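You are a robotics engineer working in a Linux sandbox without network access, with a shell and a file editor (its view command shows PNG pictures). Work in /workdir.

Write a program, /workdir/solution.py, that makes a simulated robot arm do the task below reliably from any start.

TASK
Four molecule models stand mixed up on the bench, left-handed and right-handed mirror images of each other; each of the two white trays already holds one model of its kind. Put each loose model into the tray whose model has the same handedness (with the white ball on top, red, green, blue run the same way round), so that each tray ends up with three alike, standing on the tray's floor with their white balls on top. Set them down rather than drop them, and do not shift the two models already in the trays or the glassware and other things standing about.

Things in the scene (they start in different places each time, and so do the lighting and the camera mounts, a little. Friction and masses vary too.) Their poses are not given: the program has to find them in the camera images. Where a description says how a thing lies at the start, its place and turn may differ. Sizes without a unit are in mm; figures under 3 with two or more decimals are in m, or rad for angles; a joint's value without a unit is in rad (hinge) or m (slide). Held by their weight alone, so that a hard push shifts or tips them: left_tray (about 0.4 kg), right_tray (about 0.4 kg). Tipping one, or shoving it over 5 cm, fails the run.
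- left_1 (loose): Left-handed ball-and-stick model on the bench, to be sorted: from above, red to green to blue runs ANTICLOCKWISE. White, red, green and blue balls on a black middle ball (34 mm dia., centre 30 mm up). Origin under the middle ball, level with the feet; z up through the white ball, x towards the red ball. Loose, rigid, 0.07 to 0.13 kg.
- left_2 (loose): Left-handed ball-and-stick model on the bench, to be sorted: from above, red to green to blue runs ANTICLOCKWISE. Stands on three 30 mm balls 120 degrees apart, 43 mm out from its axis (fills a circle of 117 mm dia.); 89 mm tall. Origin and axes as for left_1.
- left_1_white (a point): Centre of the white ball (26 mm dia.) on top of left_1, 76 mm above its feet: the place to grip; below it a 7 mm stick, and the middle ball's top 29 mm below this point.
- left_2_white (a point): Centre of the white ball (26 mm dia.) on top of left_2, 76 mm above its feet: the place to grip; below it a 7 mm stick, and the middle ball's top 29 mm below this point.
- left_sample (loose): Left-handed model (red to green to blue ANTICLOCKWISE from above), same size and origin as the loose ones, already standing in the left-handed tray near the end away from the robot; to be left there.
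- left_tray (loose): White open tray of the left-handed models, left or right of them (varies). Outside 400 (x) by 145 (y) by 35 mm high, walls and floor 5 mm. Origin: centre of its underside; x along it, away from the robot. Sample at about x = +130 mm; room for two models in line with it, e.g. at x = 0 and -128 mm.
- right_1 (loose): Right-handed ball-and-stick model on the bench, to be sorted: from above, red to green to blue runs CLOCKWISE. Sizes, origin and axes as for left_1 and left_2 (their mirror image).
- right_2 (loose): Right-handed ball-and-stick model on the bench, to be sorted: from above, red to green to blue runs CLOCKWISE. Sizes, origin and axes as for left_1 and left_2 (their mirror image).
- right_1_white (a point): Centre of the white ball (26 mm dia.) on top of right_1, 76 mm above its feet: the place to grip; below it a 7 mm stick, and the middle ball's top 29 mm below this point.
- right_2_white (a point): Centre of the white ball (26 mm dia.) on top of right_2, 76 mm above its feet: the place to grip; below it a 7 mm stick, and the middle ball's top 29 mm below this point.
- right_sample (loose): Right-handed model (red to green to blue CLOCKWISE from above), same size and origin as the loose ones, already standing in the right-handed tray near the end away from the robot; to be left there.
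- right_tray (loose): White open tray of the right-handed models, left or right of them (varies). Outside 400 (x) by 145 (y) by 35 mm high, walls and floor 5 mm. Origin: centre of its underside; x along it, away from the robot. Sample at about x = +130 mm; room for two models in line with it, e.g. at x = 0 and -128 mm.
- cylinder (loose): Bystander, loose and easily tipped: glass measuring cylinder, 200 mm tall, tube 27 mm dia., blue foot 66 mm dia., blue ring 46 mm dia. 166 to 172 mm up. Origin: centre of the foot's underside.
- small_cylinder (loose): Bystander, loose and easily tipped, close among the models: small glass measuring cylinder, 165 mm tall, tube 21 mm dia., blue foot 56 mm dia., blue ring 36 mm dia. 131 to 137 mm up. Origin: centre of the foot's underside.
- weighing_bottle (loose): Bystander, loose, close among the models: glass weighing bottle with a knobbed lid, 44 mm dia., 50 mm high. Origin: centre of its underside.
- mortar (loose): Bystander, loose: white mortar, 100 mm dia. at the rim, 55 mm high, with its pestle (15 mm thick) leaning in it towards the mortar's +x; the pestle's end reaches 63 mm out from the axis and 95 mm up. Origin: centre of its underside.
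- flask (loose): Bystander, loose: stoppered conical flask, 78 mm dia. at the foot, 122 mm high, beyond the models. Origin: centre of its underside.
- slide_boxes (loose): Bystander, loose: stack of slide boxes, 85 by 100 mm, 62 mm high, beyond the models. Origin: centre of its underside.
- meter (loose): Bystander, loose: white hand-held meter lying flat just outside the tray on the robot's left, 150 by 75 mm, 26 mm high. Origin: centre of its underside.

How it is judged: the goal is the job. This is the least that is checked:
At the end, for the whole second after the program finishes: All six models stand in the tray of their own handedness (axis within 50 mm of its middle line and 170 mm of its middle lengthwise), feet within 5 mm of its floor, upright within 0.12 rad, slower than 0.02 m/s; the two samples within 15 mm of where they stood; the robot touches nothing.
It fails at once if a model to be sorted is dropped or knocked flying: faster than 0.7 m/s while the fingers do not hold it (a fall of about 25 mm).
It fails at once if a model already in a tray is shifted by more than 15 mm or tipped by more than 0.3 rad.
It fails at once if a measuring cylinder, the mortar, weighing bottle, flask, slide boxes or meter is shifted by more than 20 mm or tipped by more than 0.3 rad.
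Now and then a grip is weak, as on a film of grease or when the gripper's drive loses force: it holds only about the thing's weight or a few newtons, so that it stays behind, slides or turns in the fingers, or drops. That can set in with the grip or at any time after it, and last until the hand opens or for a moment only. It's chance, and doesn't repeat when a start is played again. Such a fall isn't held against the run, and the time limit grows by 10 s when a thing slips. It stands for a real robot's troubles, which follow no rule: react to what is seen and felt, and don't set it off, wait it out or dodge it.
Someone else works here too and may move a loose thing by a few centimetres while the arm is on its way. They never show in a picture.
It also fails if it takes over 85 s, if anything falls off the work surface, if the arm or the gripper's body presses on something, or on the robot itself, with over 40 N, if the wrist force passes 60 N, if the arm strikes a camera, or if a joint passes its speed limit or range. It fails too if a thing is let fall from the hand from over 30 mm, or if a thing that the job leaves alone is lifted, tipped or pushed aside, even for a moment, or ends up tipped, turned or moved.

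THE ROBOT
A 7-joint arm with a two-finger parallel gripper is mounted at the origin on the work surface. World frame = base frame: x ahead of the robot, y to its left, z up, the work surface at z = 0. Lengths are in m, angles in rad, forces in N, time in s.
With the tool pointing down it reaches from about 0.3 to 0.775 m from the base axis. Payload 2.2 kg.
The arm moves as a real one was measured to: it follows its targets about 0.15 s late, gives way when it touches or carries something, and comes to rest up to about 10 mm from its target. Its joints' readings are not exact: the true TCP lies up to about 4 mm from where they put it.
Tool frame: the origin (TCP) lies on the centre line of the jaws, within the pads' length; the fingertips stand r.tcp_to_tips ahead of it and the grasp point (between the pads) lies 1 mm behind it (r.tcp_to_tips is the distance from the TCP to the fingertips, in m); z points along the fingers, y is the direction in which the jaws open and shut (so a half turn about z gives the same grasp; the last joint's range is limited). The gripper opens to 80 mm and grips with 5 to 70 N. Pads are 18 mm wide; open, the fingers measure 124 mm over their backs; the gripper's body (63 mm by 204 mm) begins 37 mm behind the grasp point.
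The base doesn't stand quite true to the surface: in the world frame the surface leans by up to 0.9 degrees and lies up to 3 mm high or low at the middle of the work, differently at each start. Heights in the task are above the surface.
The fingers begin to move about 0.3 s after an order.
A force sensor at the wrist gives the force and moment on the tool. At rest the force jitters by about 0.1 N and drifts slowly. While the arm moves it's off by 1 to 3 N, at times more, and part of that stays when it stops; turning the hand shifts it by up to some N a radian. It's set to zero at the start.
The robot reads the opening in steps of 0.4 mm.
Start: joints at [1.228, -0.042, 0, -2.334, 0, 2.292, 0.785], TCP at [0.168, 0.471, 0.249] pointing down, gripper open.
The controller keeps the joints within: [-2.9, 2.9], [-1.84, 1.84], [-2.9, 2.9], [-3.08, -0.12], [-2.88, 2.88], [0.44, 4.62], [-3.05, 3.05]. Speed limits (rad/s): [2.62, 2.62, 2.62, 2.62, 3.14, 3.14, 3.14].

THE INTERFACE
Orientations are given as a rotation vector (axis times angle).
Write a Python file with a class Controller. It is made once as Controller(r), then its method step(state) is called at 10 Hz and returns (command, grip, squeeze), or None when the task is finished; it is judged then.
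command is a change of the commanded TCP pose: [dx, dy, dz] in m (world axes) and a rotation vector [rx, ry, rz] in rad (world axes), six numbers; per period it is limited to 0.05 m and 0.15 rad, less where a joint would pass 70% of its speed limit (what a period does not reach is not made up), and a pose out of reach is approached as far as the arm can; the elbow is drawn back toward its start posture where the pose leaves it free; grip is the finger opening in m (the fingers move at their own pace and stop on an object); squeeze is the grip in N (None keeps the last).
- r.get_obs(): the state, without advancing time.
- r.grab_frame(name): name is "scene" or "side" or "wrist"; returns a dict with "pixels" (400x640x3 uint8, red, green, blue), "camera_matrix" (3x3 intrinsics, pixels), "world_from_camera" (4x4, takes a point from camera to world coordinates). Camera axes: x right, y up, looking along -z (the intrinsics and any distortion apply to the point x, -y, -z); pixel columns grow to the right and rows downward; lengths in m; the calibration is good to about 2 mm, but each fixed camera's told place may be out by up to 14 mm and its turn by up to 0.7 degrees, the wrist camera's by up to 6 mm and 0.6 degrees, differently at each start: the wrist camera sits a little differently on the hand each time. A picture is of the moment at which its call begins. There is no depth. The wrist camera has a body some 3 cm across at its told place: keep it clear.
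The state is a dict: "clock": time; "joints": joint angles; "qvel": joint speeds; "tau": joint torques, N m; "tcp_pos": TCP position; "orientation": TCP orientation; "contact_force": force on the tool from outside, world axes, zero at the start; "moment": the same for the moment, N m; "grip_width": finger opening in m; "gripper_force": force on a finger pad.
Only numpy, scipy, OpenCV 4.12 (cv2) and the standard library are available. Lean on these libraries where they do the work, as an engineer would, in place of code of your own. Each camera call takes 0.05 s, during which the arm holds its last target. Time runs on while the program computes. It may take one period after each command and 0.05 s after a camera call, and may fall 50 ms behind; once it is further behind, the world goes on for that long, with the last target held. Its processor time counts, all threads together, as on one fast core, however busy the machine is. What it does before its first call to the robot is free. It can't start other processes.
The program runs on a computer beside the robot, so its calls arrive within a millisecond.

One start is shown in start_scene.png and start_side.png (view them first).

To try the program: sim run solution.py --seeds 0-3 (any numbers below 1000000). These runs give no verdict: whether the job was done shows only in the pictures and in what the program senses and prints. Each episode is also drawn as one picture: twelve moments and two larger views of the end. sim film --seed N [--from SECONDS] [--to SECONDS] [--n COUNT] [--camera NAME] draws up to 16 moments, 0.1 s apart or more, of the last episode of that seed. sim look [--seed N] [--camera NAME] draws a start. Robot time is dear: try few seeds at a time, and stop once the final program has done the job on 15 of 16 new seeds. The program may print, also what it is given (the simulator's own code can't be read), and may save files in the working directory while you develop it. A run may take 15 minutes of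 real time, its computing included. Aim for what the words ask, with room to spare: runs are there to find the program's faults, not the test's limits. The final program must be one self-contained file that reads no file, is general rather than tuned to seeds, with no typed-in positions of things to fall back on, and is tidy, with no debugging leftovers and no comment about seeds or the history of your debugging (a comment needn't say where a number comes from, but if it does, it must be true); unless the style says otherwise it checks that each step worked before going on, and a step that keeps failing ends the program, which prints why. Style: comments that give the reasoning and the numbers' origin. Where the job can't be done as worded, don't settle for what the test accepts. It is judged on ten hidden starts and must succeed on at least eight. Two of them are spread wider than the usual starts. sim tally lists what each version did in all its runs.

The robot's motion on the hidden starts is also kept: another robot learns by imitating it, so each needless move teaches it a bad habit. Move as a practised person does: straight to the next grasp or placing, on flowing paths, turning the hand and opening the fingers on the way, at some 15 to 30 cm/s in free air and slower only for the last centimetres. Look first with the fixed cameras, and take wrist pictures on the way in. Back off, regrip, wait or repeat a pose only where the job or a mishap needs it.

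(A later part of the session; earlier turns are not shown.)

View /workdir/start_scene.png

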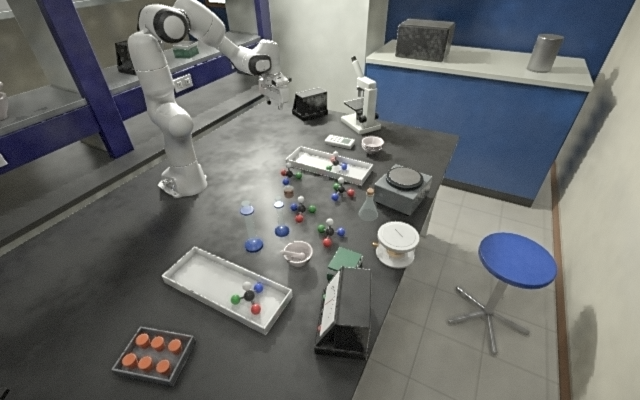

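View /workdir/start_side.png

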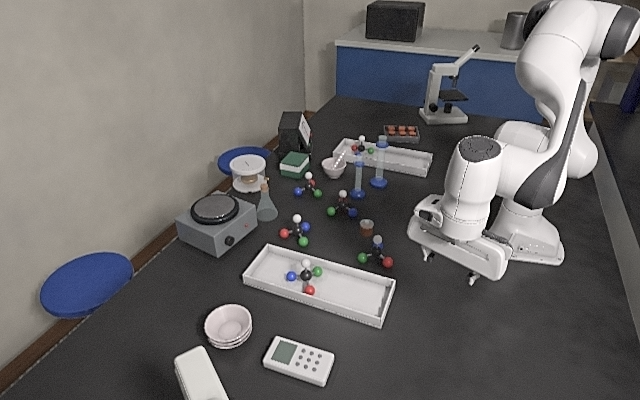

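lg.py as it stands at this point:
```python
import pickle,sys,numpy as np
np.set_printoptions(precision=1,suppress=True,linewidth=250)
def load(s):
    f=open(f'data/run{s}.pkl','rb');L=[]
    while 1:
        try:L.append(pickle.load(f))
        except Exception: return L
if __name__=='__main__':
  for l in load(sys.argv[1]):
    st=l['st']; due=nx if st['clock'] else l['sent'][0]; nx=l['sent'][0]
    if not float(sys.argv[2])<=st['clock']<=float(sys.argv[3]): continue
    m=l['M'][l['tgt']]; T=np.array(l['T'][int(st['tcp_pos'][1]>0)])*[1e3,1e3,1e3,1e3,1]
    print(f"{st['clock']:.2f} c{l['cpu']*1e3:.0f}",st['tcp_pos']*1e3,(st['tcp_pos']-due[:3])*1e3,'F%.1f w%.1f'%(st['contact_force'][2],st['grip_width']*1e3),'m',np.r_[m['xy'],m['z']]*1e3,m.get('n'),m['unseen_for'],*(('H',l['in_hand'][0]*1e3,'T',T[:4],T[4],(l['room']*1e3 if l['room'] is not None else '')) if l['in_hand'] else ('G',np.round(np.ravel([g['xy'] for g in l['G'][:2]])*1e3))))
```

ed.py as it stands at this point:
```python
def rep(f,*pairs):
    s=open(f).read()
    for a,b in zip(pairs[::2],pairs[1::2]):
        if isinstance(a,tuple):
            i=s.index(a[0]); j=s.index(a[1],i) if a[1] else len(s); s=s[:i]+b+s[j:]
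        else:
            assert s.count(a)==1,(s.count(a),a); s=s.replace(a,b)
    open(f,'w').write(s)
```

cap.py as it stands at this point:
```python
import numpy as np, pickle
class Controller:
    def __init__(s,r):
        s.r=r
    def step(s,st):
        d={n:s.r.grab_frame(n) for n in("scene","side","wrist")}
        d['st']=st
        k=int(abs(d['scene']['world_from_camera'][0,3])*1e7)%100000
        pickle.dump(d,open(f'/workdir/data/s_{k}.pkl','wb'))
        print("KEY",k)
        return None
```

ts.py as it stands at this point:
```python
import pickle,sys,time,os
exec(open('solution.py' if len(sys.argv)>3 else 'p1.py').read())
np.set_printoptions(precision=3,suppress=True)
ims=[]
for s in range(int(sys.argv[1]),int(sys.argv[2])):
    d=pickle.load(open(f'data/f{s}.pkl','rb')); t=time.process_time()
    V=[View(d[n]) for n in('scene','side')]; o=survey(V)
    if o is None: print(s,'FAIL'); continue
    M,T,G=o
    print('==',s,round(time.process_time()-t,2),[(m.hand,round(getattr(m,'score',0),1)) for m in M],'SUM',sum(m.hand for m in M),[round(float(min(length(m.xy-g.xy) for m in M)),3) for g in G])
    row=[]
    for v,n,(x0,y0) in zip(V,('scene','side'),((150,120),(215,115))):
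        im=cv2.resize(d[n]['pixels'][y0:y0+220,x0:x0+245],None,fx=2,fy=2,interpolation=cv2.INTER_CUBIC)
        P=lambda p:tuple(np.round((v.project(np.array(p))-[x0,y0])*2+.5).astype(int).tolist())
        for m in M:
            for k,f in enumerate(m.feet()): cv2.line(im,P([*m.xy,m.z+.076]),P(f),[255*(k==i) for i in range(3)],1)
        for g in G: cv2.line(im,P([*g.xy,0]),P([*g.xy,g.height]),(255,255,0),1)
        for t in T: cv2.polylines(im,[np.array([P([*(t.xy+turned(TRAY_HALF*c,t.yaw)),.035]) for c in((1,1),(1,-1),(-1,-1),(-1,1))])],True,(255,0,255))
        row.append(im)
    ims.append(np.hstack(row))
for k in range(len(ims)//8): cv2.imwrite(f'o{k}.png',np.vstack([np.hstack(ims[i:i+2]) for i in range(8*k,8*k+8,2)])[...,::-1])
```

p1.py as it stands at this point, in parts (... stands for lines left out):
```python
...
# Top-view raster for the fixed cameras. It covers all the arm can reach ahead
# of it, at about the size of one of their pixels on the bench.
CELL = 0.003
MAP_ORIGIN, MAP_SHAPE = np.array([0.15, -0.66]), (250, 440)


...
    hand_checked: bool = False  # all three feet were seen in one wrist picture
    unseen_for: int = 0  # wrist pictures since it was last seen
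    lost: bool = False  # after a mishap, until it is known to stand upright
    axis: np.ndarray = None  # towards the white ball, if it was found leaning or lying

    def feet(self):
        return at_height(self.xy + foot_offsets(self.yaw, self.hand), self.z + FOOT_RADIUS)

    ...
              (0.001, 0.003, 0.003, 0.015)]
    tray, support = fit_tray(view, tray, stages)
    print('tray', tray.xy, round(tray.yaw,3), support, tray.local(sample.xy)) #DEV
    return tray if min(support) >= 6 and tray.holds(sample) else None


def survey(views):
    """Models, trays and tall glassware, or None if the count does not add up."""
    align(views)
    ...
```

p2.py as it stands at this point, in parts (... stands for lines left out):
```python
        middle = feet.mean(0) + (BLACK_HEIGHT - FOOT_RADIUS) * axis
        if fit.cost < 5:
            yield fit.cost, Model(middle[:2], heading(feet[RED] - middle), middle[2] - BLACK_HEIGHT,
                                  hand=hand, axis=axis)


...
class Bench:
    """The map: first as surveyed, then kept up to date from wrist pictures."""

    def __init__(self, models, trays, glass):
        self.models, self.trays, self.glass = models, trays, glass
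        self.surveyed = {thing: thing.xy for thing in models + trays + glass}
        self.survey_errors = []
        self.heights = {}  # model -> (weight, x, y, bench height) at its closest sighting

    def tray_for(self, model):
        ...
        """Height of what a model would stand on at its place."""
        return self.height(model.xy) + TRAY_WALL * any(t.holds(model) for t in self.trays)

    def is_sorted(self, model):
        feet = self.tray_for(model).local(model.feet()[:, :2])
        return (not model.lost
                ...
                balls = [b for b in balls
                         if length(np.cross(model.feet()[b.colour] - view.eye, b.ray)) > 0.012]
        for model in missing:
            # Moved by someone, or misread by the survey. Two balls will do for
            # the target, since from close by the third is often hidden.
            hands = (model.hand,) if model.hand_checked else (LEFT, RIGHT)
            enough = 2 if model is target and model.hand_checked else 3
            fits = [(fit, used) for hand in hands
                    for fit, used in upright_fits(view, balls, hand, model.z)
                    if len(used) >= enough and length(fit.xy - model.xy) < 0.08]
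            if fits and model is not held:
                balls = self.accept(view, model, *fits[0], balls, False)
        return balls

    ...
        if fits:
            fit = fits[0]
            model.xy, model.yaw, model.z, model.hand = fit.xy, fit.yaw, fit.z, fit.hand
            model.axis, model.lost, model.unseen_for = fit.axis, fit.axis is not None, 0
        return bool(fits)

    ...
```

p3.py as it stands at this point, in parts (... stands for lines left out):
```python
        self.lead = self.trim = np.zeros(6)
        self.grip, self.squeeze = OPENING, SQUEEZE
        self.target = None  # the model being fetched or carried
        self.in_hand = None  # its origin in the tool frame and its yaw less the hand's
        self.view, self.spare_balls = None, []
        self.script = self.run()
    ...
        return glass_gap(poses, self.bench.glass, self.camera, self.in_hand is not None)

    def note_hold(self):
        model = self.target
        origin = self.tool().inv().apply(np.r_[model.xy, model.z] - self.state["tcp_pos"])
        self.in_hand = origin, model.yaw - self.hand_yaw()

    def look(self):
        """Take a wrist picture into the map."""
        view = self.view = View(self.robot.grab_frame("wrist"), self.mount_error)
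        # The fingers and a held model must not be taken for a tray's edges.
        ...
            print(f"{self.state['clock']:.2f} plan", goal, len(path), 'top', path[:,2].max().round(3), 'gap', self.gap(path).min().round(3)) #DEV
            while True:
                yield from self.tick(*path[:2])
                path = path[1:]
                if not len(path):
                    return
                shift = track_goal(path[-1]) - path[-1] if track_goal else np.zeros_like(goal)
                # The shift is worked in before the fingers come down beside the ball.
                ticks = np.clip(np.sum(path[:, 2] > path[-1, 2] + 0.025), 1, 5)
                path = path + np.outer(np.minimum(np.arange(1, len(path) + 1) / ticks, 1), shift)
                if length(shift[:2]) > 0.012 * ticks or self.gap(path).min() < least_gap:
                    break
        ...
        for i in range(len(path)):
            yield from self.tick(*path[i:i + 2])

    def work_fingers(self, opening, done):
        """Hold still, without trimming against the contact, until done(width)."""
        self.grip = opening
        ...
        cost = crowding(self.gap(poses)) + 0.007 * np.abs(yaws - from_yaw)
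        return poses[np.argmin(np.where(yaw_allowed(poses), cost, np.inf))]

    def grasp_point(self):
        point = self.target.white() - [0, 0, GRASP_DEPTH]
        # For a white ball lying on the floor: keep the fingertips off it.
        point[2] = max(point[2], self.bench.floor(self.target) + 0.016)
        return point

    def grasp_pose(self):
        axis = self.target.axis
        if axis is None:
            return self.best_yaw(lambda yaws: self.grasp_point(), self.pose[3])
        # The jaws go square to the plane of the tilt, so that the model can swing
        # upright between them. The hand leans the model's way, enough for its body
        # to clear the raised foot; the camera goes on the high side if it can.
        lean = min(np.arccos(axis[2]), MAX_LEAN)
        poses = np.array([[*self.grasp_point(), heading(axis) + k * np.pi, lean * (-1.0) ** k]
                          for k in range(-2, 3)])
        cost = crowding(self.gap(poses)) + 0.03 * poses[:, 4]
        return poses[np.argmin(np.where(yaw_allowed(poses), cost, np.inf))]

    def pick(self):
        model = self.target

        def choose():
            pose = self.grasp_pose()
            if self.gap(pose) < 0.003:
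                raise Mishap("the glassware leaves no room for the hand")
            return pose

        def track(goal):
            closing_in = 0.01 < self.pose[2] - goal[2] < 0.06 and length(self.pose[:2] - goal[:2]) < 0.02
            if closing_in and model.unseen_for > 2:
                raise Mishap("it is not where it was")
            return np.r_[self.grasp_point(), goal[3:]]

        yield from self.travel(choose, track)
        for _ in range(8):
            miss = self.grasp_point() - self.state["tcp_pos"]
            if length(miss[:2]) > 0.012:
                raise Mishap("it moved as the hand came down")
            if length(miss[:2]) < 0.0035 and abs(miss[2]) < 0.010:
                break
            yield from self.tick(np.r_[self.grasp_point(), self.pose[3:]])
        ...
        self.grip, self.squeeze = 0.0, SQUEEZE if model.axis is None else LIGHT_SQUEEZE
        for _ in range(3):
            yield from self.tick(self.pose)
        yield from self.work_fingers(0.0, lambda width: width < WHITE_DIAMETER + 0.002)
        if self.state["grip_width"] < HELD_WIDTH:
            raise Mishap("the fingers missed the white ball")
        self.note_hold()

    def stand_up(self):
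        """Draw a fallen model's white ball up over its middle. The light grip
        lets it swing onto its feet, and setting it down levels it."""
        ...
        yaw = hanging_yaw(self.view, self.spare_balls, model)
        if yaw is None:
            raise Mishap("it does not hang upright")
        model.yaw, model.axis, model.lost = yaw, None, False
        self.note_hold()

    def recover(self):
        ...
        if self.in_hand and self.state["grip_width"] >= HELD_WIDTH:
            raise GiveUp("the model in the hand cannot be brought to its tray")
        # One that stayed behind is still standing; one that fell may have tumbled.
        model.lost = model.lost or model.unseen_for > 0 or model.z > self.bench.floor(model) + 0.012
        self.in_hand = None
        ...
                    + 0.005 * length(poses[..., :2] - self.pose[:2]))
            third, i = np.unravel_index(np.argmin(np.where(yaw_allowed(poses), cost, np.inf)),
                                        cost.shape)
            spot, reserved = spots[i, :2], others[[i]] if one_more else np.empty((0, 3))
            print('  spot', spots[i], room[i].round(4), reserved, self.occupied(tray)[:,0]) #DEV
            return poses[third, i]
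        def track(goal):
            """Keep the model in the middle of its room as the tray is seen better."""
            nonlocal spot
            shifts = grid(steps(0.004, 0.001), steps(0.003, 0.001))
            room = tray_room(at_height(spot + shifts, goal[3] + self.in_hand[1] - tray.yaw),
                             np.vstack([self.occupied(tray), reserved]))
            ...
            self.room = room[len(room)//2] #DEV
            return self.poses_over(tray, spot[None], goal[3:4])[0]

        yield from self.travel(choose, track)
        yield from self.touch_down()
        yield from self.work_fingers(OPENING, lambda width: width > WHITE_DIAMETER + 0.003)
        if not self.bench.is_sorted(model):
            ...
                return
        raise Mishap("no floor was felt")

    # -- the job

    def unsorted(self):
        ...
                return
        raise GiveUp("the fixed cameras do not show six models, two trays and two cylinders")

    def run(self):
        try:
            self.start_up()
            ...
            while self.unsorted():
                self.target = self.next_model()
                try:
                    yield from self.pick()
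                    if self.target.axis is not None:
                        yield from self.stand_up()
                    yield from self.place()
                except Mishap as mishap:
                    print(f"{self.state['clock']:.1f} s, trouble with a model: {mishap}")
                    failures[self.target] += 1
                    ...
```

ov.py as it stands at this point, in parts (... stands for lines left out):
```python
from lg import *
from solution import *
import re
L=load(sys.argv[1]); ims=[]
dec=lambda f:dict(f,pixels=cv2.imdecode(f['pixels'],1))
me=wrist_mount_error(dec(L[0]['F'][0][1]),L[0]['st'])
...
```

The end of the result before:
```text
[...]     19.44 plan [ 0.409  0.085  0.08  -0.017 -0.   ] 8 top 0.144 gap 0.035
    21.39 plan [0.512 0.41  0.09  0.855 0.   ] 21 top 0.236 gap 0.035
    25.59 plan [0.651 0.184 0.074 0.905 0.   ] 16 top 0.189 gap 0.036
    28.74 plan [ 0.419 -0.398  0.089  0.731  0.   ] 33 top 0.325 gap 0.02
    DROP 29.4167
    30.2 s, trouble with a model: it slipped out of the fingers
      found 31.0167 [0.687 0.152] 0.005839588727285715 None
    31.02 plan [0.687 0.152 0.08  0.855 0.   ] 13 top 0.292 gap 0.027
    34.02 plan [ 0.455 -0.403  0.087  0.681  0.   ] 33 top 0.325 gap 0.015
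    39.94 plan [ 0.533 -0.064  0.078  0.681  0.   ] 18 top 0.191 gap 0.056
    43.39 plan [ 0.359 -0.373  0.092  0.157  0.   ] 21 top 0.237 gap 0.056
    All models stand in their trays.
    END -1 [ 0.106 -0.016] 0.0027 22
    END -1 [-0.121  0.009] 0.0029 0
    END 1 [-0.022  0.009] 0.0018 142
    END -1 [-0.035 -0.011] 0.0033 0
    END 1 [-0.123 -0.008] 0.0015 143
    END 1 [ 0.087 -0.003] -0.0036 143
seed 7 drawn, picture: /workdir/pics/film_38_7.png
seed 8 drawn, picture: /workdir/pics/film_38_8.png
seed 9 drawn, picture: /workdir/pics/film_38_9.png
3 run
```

```bash
cd /workdir; python3 ov.py 8 8.0 9.5 11.0 11.5 11.9 12.2; cp o.png o1.png; python3 ov.py 7 8.6 11.9 12.5 17.4 18.5 19.7; cp o.png o2.png; python3 -c "
import cv2,numpy as np
cv2.imwrite('o.png',np.vstack([cv2.imread('o1.png'),cv2.imread('o2.png')]))"; python3 lg.py 8 11.2 14 | cut -c1-130; echo; python3 lg.py 7 11 13 | cut -c1-130; echo; python3 lg.py 9 17.3 19.5 | cut -c1-140
```

View /workdir/o.png

```text
11.22 c21 [ 377.4 -468.4  166.5] [1.6 2.5 3.6] F0.3 w52.2 m [ 409.1 -453.9   11.2] 2 0 G [ 427. -160.  559.   77.]
11.38 c22 [ 375.2 -470.3  141.5] [-0.8  4.8  3.9] F-0.6 w52.2 m [ 409.1 -453.9   11.2] 2 0 G [ 427. -160.  559.   77.]
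11.53 c21 [ 371.7 -469.6  111.7] [-4.3  9.2  2.8] F-1.7 w52.2 m [ 409.1 -453.9   11.2] 2 0 G [ 427. -160.  559.   77.]
11.68 c17 [ 370.4 -468.    86. ] [-5.6 12.7  4.9] F-1.7 w52.2 m [ 409.1 -453.9   11.2] 2 0 G [ 427. -160.  559.   77.]
11.82 c14 [ 371.1 -467.    68.2] [-4.9 14.1  8.2] F-1.1 w52.2 m [ 409.1 -453.9   11.2] 2 0 G [ 427. -160.  559.   77.]
11.97 c14 [ 373.4 -468.3   56.5] [-2.7 12.8 11.3] F-0.5 w52.2 m [ 409.1 -453.9   11.2] 2 0 G [ 427. -160.  559.   77.]
12.12 c10 [ 375.3 -471.4   48.3] [-0.7  9.7 12.8] F5.7 w51.8 m [ 409.1 -453.9   11.2] 2 0 G [ 427. -160.  559.   77.]
12.28 c14 [ 377.3 -474.4   47.9] [ 1.3  6.7 18.8] F11.8 w51.8 m [ 409.1 -453.9   11.2] 2 0 G [ 427. -160.  559.   77.]
12.43 c12 [ 378.4 -476.2   47.4] [ 2.4  4.9 20.8] F16.0 w51.8 m [ 409.1 -453.9   11.2] 2 0 G [ 427. -160.  559.   77.]
12.57 c14 [ 379.1 -477.4   47.1] [ 3.   3.7 20.4] F20.8 w51.8 m [ 409.1 -453.9   11.2] 2 0 G [ 427. -160.  559.   77.]
12.72 c12 [ 379.3 -478.5   46.7] [ 3.3  2.6 20.1] F27.0 w51.8 m [ 409.1 -453.9   11.2] 2 0 G [ 427. -160.  559.   77.]
12.88 c14 [ 379.6 -479.6   46.3] [ 3.5  1.5 19.7] F32.9 w51.8 m [ 409.1 -453.9   11.2] 2 0 G [ 427. -160.  559.   77.]
13.03 c11 [ 379.7 -480.6   45.9] [ 3.7  0.5 19.2] F38.8 w51.8 m [ 409.1 -453.9   11.2] 2 0 G [ 427. -160.  559.   77.]
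13.18 c14 [ 379.9 -481.2   45.5] [ 3.8 -0.1 18.8] F44.9 w51.8 m [ 409.1 -453.9   11.2] 2 0 G [ 427. -160.  559.   77.]
13.32 c12 [ 380.2 -481.6   45.2] [ 4.1 -0.5 18.5] F50.9 w51.8 m [ 409.1 -453.9   11.2] 2 0 G [ 427. -160.  559.   77.]

11.00 c14 [ 357.3 -462.8   55.8] [-3.3  3.9  2.1] F-0.7 w52.2 m [ 393.2 -445.4    3.8] 3 0 G [683.  14. 560. -76.]
11.15 c19 [ 359.7 -463.4   42.2] [-0.9  3.4  4.5] F-1.0 w52.2 m [ 393.2 -445.4    3.8] 3 0 G [683.  14. 560. -76.]
11.30 c13 [ 360.9 -464.6   31.6] [0.3 2.2 4.6] F0.2 w52.2 m [ 393.2 -445.4    3.8] 3 0 G [683.  14. 560. -76.]
11.45 c14 [ 361.4 -465.4   23.6] [0.8 1.4 3.6] F0.2 w52.2 m [ 393.2 -445.4    3.8] 3 0 G [683.  14. 560. -76.]
11.60 c13 [ 361.8 -465.1   18.2] [1.3 1.6 1.7] F0.1 w52.2 m [ 393.2 -445.4    3.8] 3 0 G [683.  14. 560. -76.]
11.75 c13 [ 362.7 -464.9   17.4] [2.1 1.9 0.9] F0.2 w52.2 m [ 393.2 -445.4    3.8] 3 0 G [683.  14. 560. -76.]
11.90 c15 [ 363.2 -465.5   17.6] [2.6 1.3 1.1] F0.2 w45.7 m [ 393.2 -445.4    3.8] 3 0 G [683.  14. 560. -76.]
12.05 c15 [ 363.  -466.5   17.6] [2.4 0.3 1.1] F-0.0 w31.4 m [ 393.2 -445.4    3.8] 3 0 G [683.  14. 560. -76.]
12.20 c12 [ 363.  -466.9   17.6] [ 2.4 -0.1  1.1] F-0.0 w25.3 m [ 393.2 -445.4    3.8] 3 0 H [28.3 -1.3 27.6] T [ 486.5 -351.3    
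12.35 c13 [ 363.1 -467.2   17.6] [ 2.5 -0.4  1.2] F1.1 w24.9 m [ 393.2 -445.7    3.8] 3 0 H [28.3 -1.3 27.6] T [ 486.5 -351.3    5
12.50 c12 [ 362.5 -469.2   17.8] [ 1.6 -2.6  0.6] F1.0 w24.9 m [ 392.4 -447.8    3.5] 3 0 H [28.3 -1.3 27.6] T [ 486.5 -351.3    5
12.65 c10 [ 362.4 -472.9   19.7] [ 0.2 -7.2 -1.8] F1.3 w24.2 m [ 392.2 -451.9    4.5] 3 0 H [28.3 -1.3 27.6] T [ 486.5 -351.3    5
12.80 c0 [ 367.1 -475.    30.5] [  1.9 -11.3  -0.2] F0.9 w5.3 m [ 392.2 -451.9    4.5] 3 0 G [683.  14. 560. -76.]
12.90 c15 [ 371.9 -470.6   37.8] [ 2.9 -9.3 -4.7] F1.3 w0.8 m [ 392.2 -451.9    4.5] 3 0 G [683.  14. 560. -76.]

17.39 c14 [407.4  83.7  81.8] [-1.2 -0.5  2.5] F-0.5 w52.2 m [408.6  84.1   5.3] 3 0 G [654.  67. 523. 129.]
17.54 c17 [407.   83.6  80.5] [-1.7 -0.5  1.2] F-0.2 w52.2 m [408.5  84.1   5.4] 3 0 G [654.  67. 523. 129.]
17.69 c15 [406.9  83.8  80.5] [-1.8 -0.3  1.1] F0.0 w45.7 m [408.5  84.1   5.3] 3 0 G [654.  67. 523. 129.]
17.84 c12 [407.2  83.9  80.3] [-1.5 -0.3  1. ] F0.0 w31.4 m [408.6  84.2   5.3] 2 0 G [654.  67. 523. 129.]
17.99 c39 [407.4  83.9  80.2] [-1.3 -0.2  0.8] F0.8 w24.6 m [408.7  83.    5.4] 3 0 H [ 1.9  0.6 74.7] T [538.1 400.4 -35.    5.1] 0.0 [118.
18.14 c15 [407.3  84.   80.1] [-1.3 -0.2  0.8] F-0.1 w25.3 m [408.6  83.1   5.4] 3 0 H [ 1.9  0.6 74.7] T [538.1 400.4 -35.    5.1] 0.0 [118
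18.29 c16 [407.3  84.3  80.1] [-1.4  0.1 -1. ] F-0.2 w25.3 m [408.7  83.1   5.4] 3 0 H [ 2.   1.  74.8] T [538.1 400.4 -35.    5.1] 0.0 [118
18.44 c17 [407.6  84.6  83.9] [-1.   0.5 -8.1] F-1.5 w25.3 m [409.5  83.3   7.1] 3 0 H [ 2.7  1.2 76.7] T [538.1 400.4 -35.    5.1] 0.0 [118
18.59 c0 [410.1  86.7 104.1] [  1.5   2.5 -10.8] F-0.1 w9.1 m [409.5  83.3   7.1] 3 0 G [654.  67. 523. 129.]
18.69 c16 [411.4  88.3 126.4] [  3.    3.5 -18.3] F0.5 w1.1 m [409.5  84.8   7.5] 3 0 G [654.  67. 523. 129.]
18.84 c15 [415.5  89.5 151.4] [7.1 4.7 6.7] F2.7 w0.4 m [409.4  84.6   6.6] 3 0 G [654.  67. 523. 129.]
18.99 c16 [410.4  87.5 148.4] [2.1 2.7 3.7] F-0.5 w6.8 m [409.4  84.6   6.5] 3 0 G [654.  67. 523. 129.]
19.14 c14 [409.4  87.2 147.3] [1.  2.4 2.6] F0.0 w21.2 m [409.4  84.7   6.4] 3 0 G [654.  67. 523. 129.]
19.29 c15 [409.4  87.1 147.3] [1.1 2.3 2.6] F-0.2 w36.3 m [409.4  84.7   6.3] 3 0 G [654.  67. 523. 129.]
19.44 c24 [409.4  86.9 147.3] [1.1 2.1 2.6] F-0.3 w49.9 m [409.4  84.7   6.2] 3 0 G [654.  67. 523. 129.]
Traceback (most recent call last):
  File "/workdir/ov.py", line 8, in <module>
    l=min(L,key=lambda l:abs(l['st']['clock']-float(t))); f=dec(l['F'][0][1]); im=f['pixels'].copy(); v=View(f,me)
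                                                                ~~~~~~^^^
IndexError: list index out of range
```

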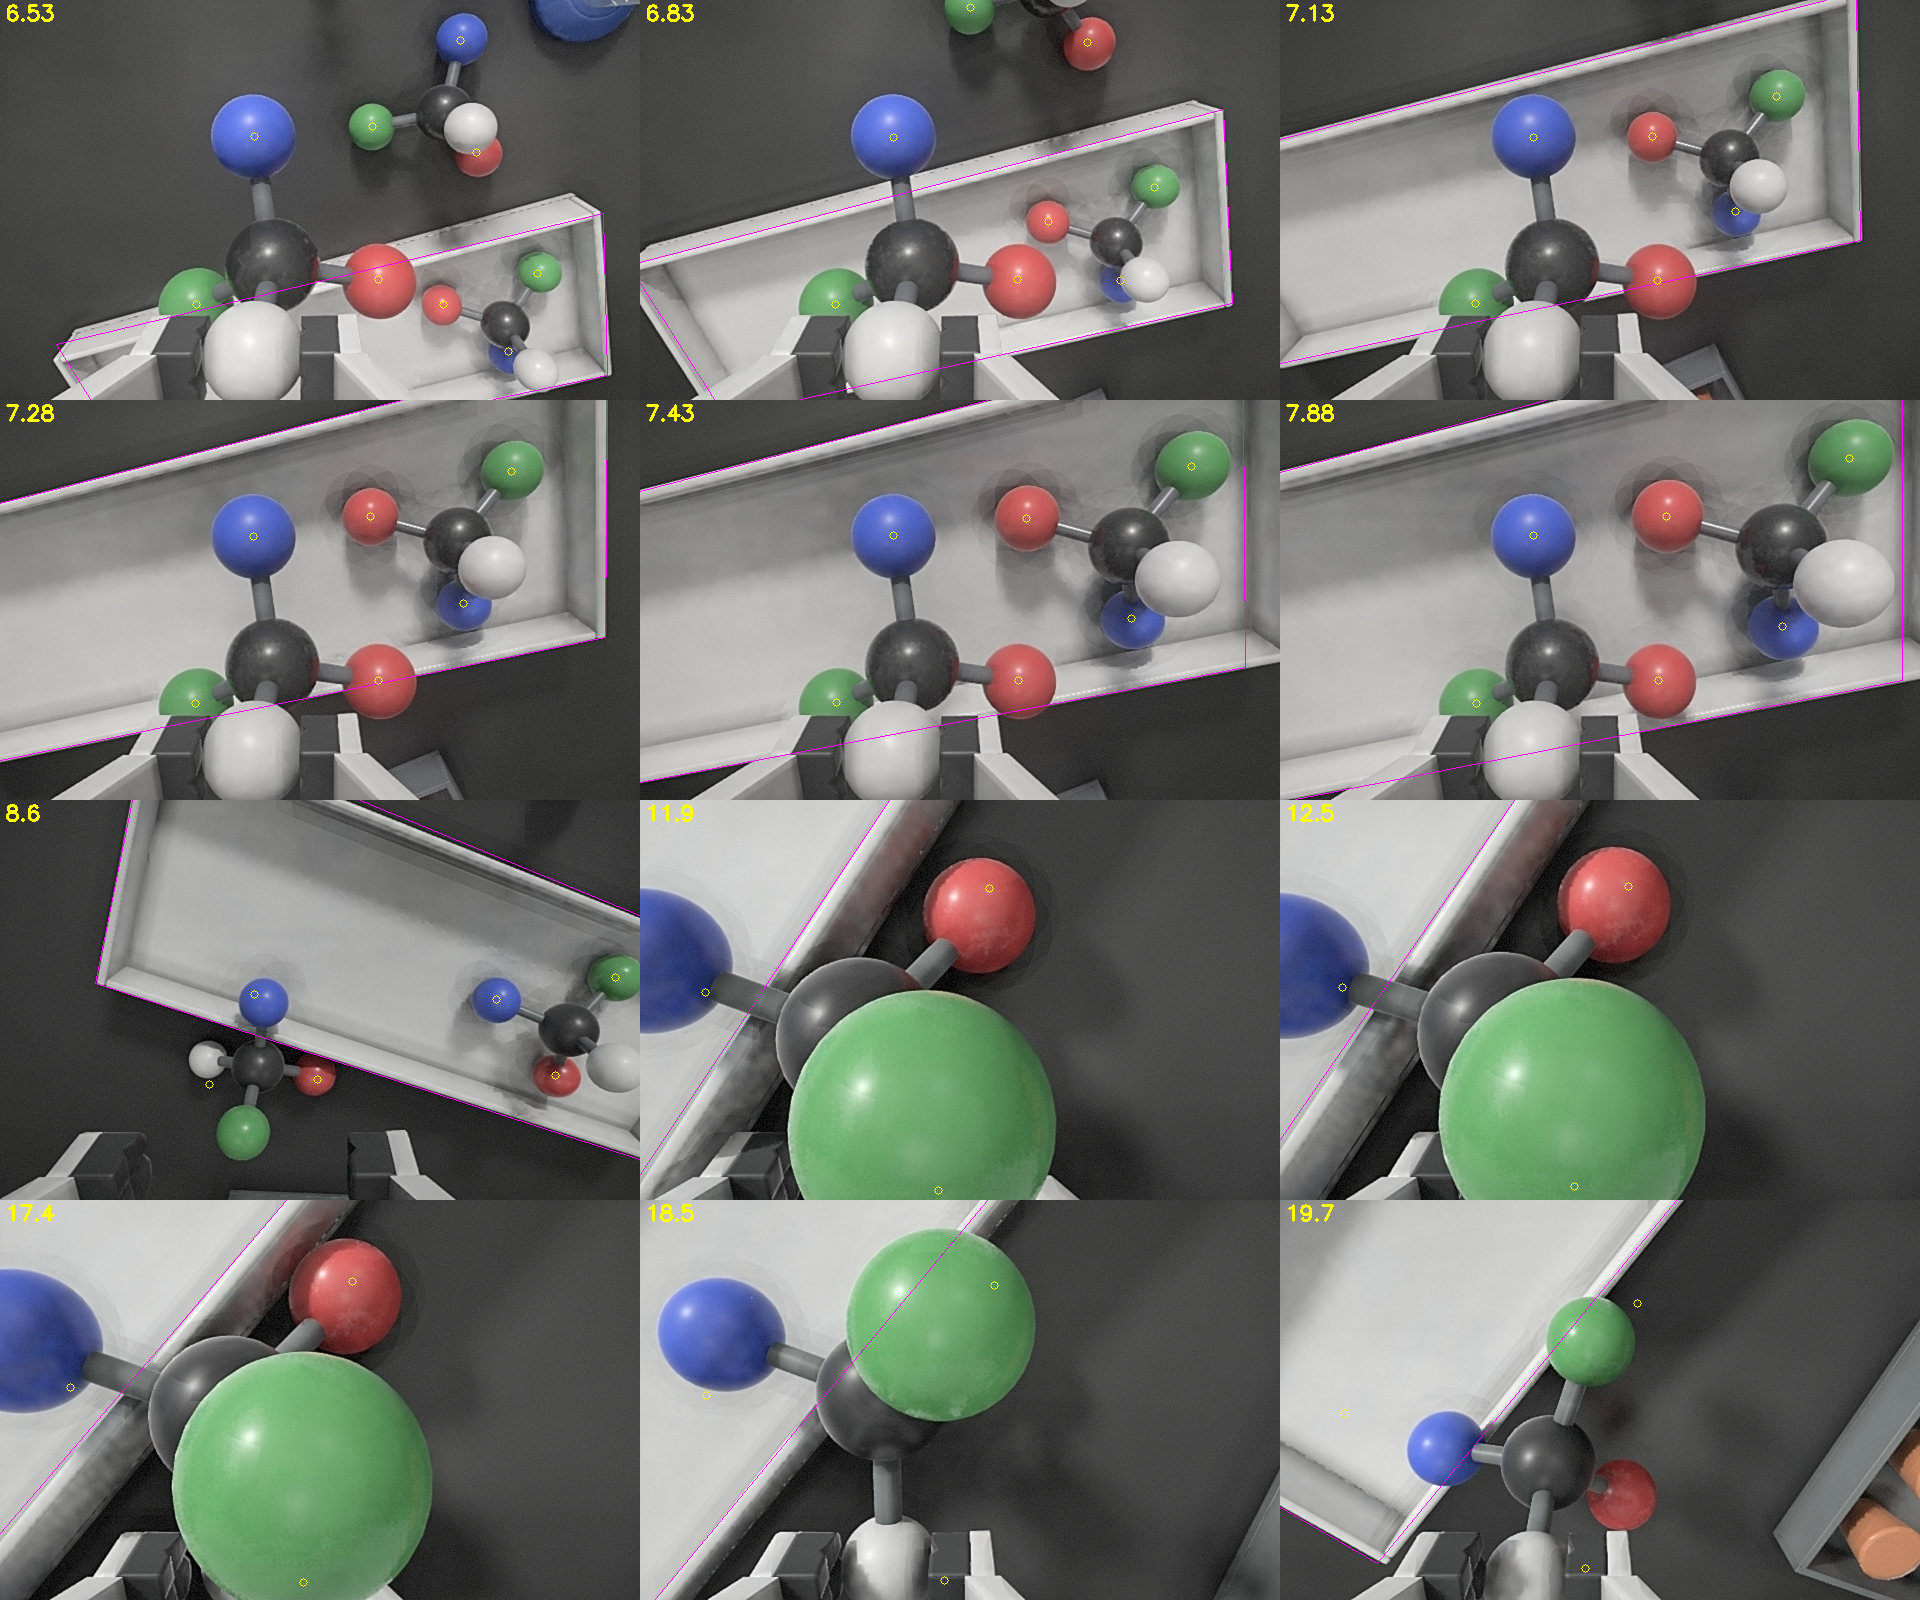

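```bash
cd /workdir; sed -i 's/^L=load(sys.argv\[1\]); ims/L=[l for l in load(sys.argv[1]) if l["F"]]; ims/' ov.py; python3 - <<'E'
from ed import rep
rep('p1.py',"np.array([0.15, -0.66]), (250, 440)","np.array([0.0, -0.69]), (310, 460)",
"if it was found leaning or lying\n","if it was found leaning or lying\n    raised_foot: np.ndarray = None  # and then the centre of its highest coloured ball\n",
("def survey(",None),'''def find_clutter(views, models):
    """Raster of what is not bare bench, the loose models aside. Whatever stands
    on a cell hides it from both cameras, so one plain, dark view of it is enough."""
    clutter = np.ones(MAP_SHAPE, np.uint8)
    for view in views:
        top = view.top_view(view.brightness, 0.0)
        steps_nearby = cv2.morphologyEx(cv2.blur(top, (3, 3)), cv2.MORPH_GRADIENT, np.ones((7, 7)))
        colour = view.top_view(np.max(view.colour, 0), 0.0)
        clutter &= (steps_nearby > 0.3) | (top > np.median(top) + 0.5) | (colour > 0.1) | (top == 0)
    for model in models:
        blank(clutter, model.xy, MODEL_RADIUS + 0.015)
    return cv2.morphologyEx(clutter, cv2.MORPH_OPEN, np.ones((7, 7)))


def survey(views):
    """Models, trays, tall glassware and clutter, or None if the count does not add up."""
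    align(views)
    models = sorted(find_models(views, 6), key=lambda m: m.xy[1])
    if len(models) < 6:
        return None
    # The trays flank the loose models, so the samples are tried from the outside in.
    trays = [next(filter(None, (find_tray(views, m) for m in side[:3])), None)
             for side in (models, models[::-1])]
    cylinders = find_cylinders(views, models)
    if (None in trays or trays[0].sample.hand == trays[1].sample.hand
            or len(cylinders) < len(CYLINDERS)):
        return None
    loose = [m for m in models if not any(m is tray.sample for tray in trays)]
    return models, trays, cylinders + find_flask(views), find_clutter(views, loose)

''',"min(support) >= 6","min(support) >= 12")
rep('p2.py',"models, trays, glass):","models, trays, glass, clutter):","        self.surveyed =","        self.openness = CELL * cv2.distanceTransform(1 - clutter, cv2.DIST_L2, 5)\n        self.surveyed =",
"hand=hand, axis=axis)","hand=hand, axis=axis, raised_foot=feet[feet[:, 2].argmax()])",
"            model.axis, model.lost, model.unseen_for = fit.axis, fit.axis is not None, 0","            model.axis, model.raised_foot = fit.axis, fit.raised_foot\n            model.lost, model.unseen_for = fit.axis is not None, 0",
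"    def is_sorted",'''    def free_radius(self, xy, ignore):
        """How far the bench is bare round each point, one model aside."""
        cells = np.round((xy - MAP_ORIGIN) / CELL).astype(int).clip(0, np.array(MAP_SHAPE) - 1)
        others = [model.xy for model in self.models if model is not ignore]
        return np.minimum(self.openness[cells[:, 0], cells[:, 1]],
                          cdist(xy, others).min(1) - MODEL_RADIUS)

    def is_sorted''',
"length(fit.xy - model.xy) < 0.08]\n            if fits and model is not held:\n                balls = self.accept(view, model, *fits[0], balls, False)","length(fit.xy - model.xy) < gate]\n            if fits:\n                balls = self.accept(view, model, *fits[0], balls, model is held)",
"            fits = [(fit, used) for hand in hands","            gate = 0.02 if model is held else 0.08\n            fits = [(fit, used) for hand in hands",
"# Moved by someone, or misread by the survey. Two balls will do for\n            # the target, since","# Moved by someone, turned in the fingers or misread by the survey. Two\n            # balls will do for the target, since",
"# model -> (weight, x, y, bench height)","# model -> (weight, place, bench height)")
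rep('p3.py','''                path = path[1:]
                if not len''','''                path = path[1:]
                if length(self.state["contact_force"]) > BUMP_FORCE:
                    yield from self.back_off()
                    if not self.in_hand:
                        raise Mishap("the hand ran into something")
                    break
                if not len''',
"    def work_fingers",'''    def back_off(self):
        """Stop pushing, then rise clear."""
        yield from self.tick(np.r_[self.state["tcp_pos"] - self.trim[:3], self.pose[3:]], gain=0.0)
        yield from self.glide([0, 0, 0.05, 0, 0], 0.75)

    def work_fingers''',
("    def grasp_point","        # The jaws go square"),'''    def grasp_point(self):
        model = self.target
        point = (model.raised_foot if self.by_foot else model.white()) - [0, 0, GRASP_DEPTH]
        # For a white ball lying on the bench: keep the fingertips off it.
        point[2] = max(point[2], self.bench.floor(model) + 0.015)
        return point

    def hemmed_in(self):
        """Whether the target lies so that the hand, coming down for its white ball,
        could meet a tray or the low clutter that it normally stays above."""
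        model = self.target
        if model.axis is None or model.white()[2] > model.raised_foot[2]:
            return False
        # The body's footprint, 15 mm further out for the lean.
        body = grid(steps(BODY_HALF[0], 0.015) + 0.015, steps(BODY_HALF[1], 0.015))
        footprint = model.white()[:2] + turned(body, heading(model.axis))
        return self.bench.free_radius(footprint, model).min() < 0.01

    def grasp_pose(self):
        axis = self.target.axis
        if axis is None or self.by_foot:
            return self.best_yaw(lambda yaws: self.grasp_point(), self.pose[3])
''',
'''        model = self.target

        def choose():
            pose''','''        model = self.target
        self.by_foot = self.hemmed_in()
        diameter = 2 * FOOT_RADIUS if self.by_foot else WHITE_DIAMETER

        def choose():
            pose''',
'''            if length(miss[:2]) > 0.012:
                raise Mishap("it moved as the hand came down")
''','''            if length(miss[:2]) > 0.012 or length(self.state["contact_force"]) > BUMP_FORCE:
                yield from self.back_off()
                raise Mishap("the fingers did not come down beside the ball")
''',"width < WHITE_DIAMETER + 0.002","width < diameter + 0.002","missed the white ball","missed the ball",
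"    def stand_up",'''    def lay_in_the_open(self):
        """Carry a fallen model to the nearest stretch of bench that is bare
        for 15 cm all round, as far as the hand reaches when it takes the white ball."""
        spots = grid(np.arange(0.1, REACH[1], 0.02), steps(0.5, 0.02))
        spots = spots[(length(spots) > REACH[0] + 0.05) & (length(spots) < REACH[1] - 0.1)]
        room = np.minimum(self.bench.free_radius(spots, self.target), 0.15)
        spot = spots[np.argmax(room - 0.03 * length(spots - self.pose[:2]))]
        # The model is a regular tetrahedron: any top ball is about as high as the white one.
        point = np.r_[spot, self.bench.height(spot) + WHITE_HEIGHT + 2 * TOUCH_ZONE]
        yield from self.travel(lambda: self.best_yaw(lambda yaws: point, self.pose[3]))
        yield from self.set_down()

    def stand_up''',
('''        yield from self.touch_down()''',"    # -- the job"),'''        yield from self.set_down()
        if model.unseen_for > 2 or not self.bench.is_sorted(model):
            raise Mishap("it is not seen to stand on the tray's floor")

    def set_down(self):
        """Creep down until the floor takes the model, and let go."""
        base, creep = self.state["contact_force"][2], np.array([0, 0, CREEP * TICK, 0, 0])
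        for _ in range(round((TOUCH_ZONE + 0.03) / (CREEP * TICK))):
            yield from self.tick(self.pose - creep, self.pose - 2 * creep)
            if self.state["contact_force"][2] - base > TOUCH_FORCE:
                break
            # In a light or weak grip the ball slides up the pads before the wrist feels much.
            if self.state["tcp_pos"][2] < self.bench.floor(self.target) + WHITE_HEIGHT - 0.010:
                break
        else:
            raise Mishap("no floor was felt")
        # The target has run ahead by the arm's lag; take that pressure off again.
        self.in_hand, self.grip = None, OPENING
        rest = self.state["tcp_pos"][2] - self.trim[2] - 0.001
        yield from self.tick(np.r_[self.pose[:2], rest, self.pose[3:]], gain=0.0)
        yield from self.work_fingers(OPENING, lambda width: width > 2 * FOOT_RADIUS)

''',
"spot, reserved = spots[i, :2], others","spot, reserved = spots[i], others",
("            shifts = grid(steps(0.004","        yield from self.travel(choose, track)\n        yield from self.set"),'''            shifts = grid(steps(0.004, 0.001), steps(0.003, 0.001), [0.0])
            room = tray_room(spot + shifts, np.vstack([self.occupied(tray), reserved]))
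            yaw = goal[3:4]
            if self.pose[2] - goal[2] > TRAY_HEIGHT:
                shortfall = (np.maximum(TRAY_ROOM + 0.005 - room, 0) ** 2).sum(1)
                spot = spot + shifts[np.argmin(shortfall + 0.002 * length(shifts))]
                # Make up for any turn of the model in the fingers.
                turn = np.angle(np.exp(3j * (tray.yaw + spot[2] - self.in_hand[1] - yaw))) / 3
                yaw = yaw + np.clip(turn, -0.1, 0.1)
            self.room = room[len(room)//2] #DEV
            return self.poses_over(tray, spot[None, :2], yaw)[0]

''',
"        self.in_hand = None  # its","        self.by_foot = False  # whether it is taken by a coloured ball\n        self.in_hand = None  # its",
'''                    yield from self.pick()
                    if self.target.axis is not None:
                        yield from self.stand_up()
                    yield from self.place()
''','''                    yield from self.sort_target()
''',
"    def run(self)",'''    def sort_target(self):
        yield from self.pick()
        if self.by_foot:
            yield from self.lay_in_the_open()
            yield from self.recover()
            print('  laid', self.state['clock'], self.target.xy, self.target.z, self.target.axis) #DEV
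            if self.hemmed_in():
                raise Mishap("it still lies too close to other things")
            yield from self.pick()
        if self.target.axis is not None:
            yield from self.stand_up()
        yield from self.place()

    def run(self)''',
"        model.yaw, model.axis, model.lost = yaw, None, False\n","        model.yaw, model.axis, model.lost = yaw, None, False\n")
rep('ts.py',"M,T,G=o","M,T,G,C=o; CL.append(np.where(C[...,None]>0,[120,0,0],0).astype('u1')[::-1,::-1]+V[1].top_view(d['side']['pixels'],0)[::-1,::-1]//2)","ims=[]\n","ims=[];CL=[]\n")
open('ts.py','a').write("cv2.imwrite('o.png',np.vstack([np.hstack(CL[i:i+4]) for i in (0,4,8)])[...,::-1])\n")
from lg import *
for s in range(6):
    L=load(s); print(s,'max F aloft',max(np.linalg.norm(l['st']['contact_force']) for l in L if l['st']['tcp_pos'][2]>.1),'all',max(np.linalg.norm(l['st']['contact_force']) for l in L),'unseen held',max(l['M'][l['tgt']]['unseen_for'] for l in L if l['in_hand']))
E
sim run cap.py --seeds 24-47 | awk '/^seed/{s=$2+0} /KEY/{system("mv data/s_"$2".pkl data/f"s".pkl")}'; python3 ts.py 0 48 > ts.txt; grep -c "SUM 0" ts.txt; grep FAIL ts.txt; tail -n 120 ts.txt | grep -e == -e cyl | paste - -
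```

View /workdir/o.png

```text
0 max F aloft 4.833471733375631 all 7.089471160127819 unseen held 0
1 max F aloft 6.230081007845053 all 9.32579956056807 unseen held 0
2 max F aloft 3.091793016515413 all 9.364654928553493 unseen held 0
3 max F aloft 3.8441379754040135 all 7.736223610170275 unseen held 0
4 max F aloft 5.591782194506103 all 9.191260757933986 unseen held 0
5 max F aloft 4.108780290408519 all 12.196224642420484 unseen held 0
48
cyl [3.54, 3.14] [1.62, 1.82]	== 24 0.32 [(-1, 3.2), (-1, 2.9), (1, 3.1), (-1, 2.9), (1, 3.0), (1, 3.3)] SUM 0 [0.126, 0.12, 0.133]
cyl [3.69, 3.61] [1.86, 1.71]	== 25 0.32 [(1, 3.0), (1, 2.9), (1, 2.9), (-1, 2.8), (-1, 3.0), (-1, 3.3)] SUM 0 [0.167, 0.104, 0.135]
cyl [3.6, 3.51] [1.69, 1.8]	== 26 0.32 [(1, 3.1), (-1, 2.9), (-1, 2.8), (1, 2.9), (1, 3.0), (-1, 3.3)] SUM 0 [0.247, 0.153, 0.21]
cyl [3.55, 3.47] [2.6, 1.83]	== 27 0.32 [(1, 3.3), (-1, 3.0), (1, 3.1), (-1, 3.0), (1, 3.1), (-1, 3.3)] SUM 0 [0.134, 0.109, 0.191]
cyl [3.53, 3.42] [1.42, 2.21]	== 28 0.32 [(-1, 3.1), (-1, 3.0), (1, 3.0), (-1, 3.1), (1, 2.9), (1, 3.1)] SUM 0 [0.136, 0.114, 0.178]
cyl [3.6, 3.47] [1.43, 1.88]	== 29 0.33 [(1, 3.1), (1, 3.0), (-1, 2.7), (1, 2.9), (-1, 3.0), (-1, 3.3)] SUM 0 [0.205, 0.1, 0.254]
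cyl [3.52, 3.43] [1.98, 1.98]	== 30 0.32 [(-1, 2.6), (1, 2.7), (1, 2.9), (-1, 2.9), (-1, 2.9), (1, 3.2)] SUM 0 [0.124, 0.144, 0.193]
cyl [3.49, 3.46] [2.2, 1.81]	== 31 0.33 [(1, 3.3), (1, 3.0), (-1, 2.9), (-1, 3.0), (1, 2.9), (-1, 3.3)] SUM 0 [0.165, 0.104, 0.157]
cyl [3.6, 3.64] [1.71, 2.04]	== 32 0.33 [(1, 3.2), (-1, 3.0), (-1, 3.0), (1, 2.9), (1, 2.8), (-1, 3.3)] SUM 0 [0.196, 0.137, 0.128]
cyl [3.59, 3.54] [1.62, 1.54]	== 33 0.33 [(-1, 3.2), (1, 2.9), (-1, 3.1), (1, 3.0), (-1, 3.0), (1, 3.1)] SUM 0 [0.175, 0.12, 0.203]
cyl [3.57, 3.21] [2.09, 2.1]	== 34 0.32 [(-1, 3.2), (1, 3.0), (-1, 3.0), (1, 3.1), (-1, 3.1), (1, 3.1)] SUM 0 [0.133, 0.094, 0.143]
cyl [3.53, 3.27] [1.65, 1.86]	== 35 0.32 [(1, 3.2), (1, 2.8), (-1, 2.8), (1, 2.8), (-1, 2.9), (-1, 3.3)] SUM 0 [0.147, 0.087, 0.142]
cyl [3.47, 3.52] [1.97, 1.67]	== 36 0.32 [(-1, 3.0), (-1, 3.0), (-1, 2.8), (1, 3.0), (1, 2.9), (1, 3.2)] SUM 0 [0.21, 0.176, 0.14]
cyl [3.17, 2.7] [1.43, 1.3]	== 37 0.32 [(1, 2.8), (1, 3.2), (-1, 3.1), (1, 3.0), (-1, 3.1), (-1, 3.0)] SUM 0 [0.126, 0.119, 0.14]
cyl [3.67, 3.49] [1.84, 2.44]	== 38 0.32 [(1, 3.1), (-1, 2.9), (-1, 2.9), (1, 2.8), (1, 2.9), (-1, 3.1)] SUM 0 [0.139, 0.082, 0.121]
cyl [3.49, 3.5] [2.0, 2.35]	== 39 0.33 [(1, 3.1), (1, 3.0), (-1, 3.0), (1, 3.1), (-1, 3.1), (-1, 3.3)] SUM 0 [0.159, 0.121, 0.111]
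cyl [3.44, 3.37] [2.22, 1.9]	== 40 0.34 [(-1, 3.0), (-1, 2.8), (1, 3.1), (1, 3.1), (-1, 3.0), (1, 3.3)] SUM 0 [0.135, 0.123, 0.146]
cyl [3.39, 3.43] [1.73, 2.06]	== 41 0.33 [(-1, 2.5), (1, 2.9), (-1, 2.8), (-1, 3.1), (1, 3.0), (1, 3.1)] SUM 0 [0.289, 0.136, 0.098]
cyl [3.46, 3.4] [1.82, 2.0]	== 42 0.33 [(-1, 3.3), (1, 2.7), (1, 3.0), (-1, 2.9), (-1, 2.9), (1, 3.2)] SUM 0 [0.195, 0.117, 0.116]
cyl [3.56, 3.43] [2.15, 2.17]	== 43 0.35 [(-1, 3.2), (1, 2.8), (-1, 2.8), (1, 2.9), (-1, 2.9), (1, 3.2)] SUM 0 [0.153, 0.115, 0.153]
cyl [3.56, 3.04] [1.61, 1.64]	== 44 0.34 [(1, 3.0), (-1, 2.9), (-1, 2.9), (1, 2.8), (1, 2.9), (-1, 2.9)] SUM 0 [0.181, 0.099, 0.306]
cyl [3.53, 3.39] [1.66, 1.61]	== 45 0.34 [(-1, 3.2), (-1, 2.8), (-1, 2.9), (1, 3.0), (1, 3.1), (1, 3.2)] SUM 0 [0.165, 0.124, 0.133]
cyl [3.42, 3.46] [1.67, 1.77]	== 46 0.34 [(-1, 2.9), (1, 3.0), (-1, 2.8), (1, 2.8), (-1, 3.0), (1, 3.1)] SUM 0 [0.217, 0.132, 0.244]
cyl [3.41, 3.48] [1.82, 1.53]	== 47 0.34 [(1, 3.2), (1, 2.9), (-1, 3.0), (-1, 3.0), (1, 3.1), (-1, 3.3)] SUM 0 [0.127, 0.138, 0.213]
```

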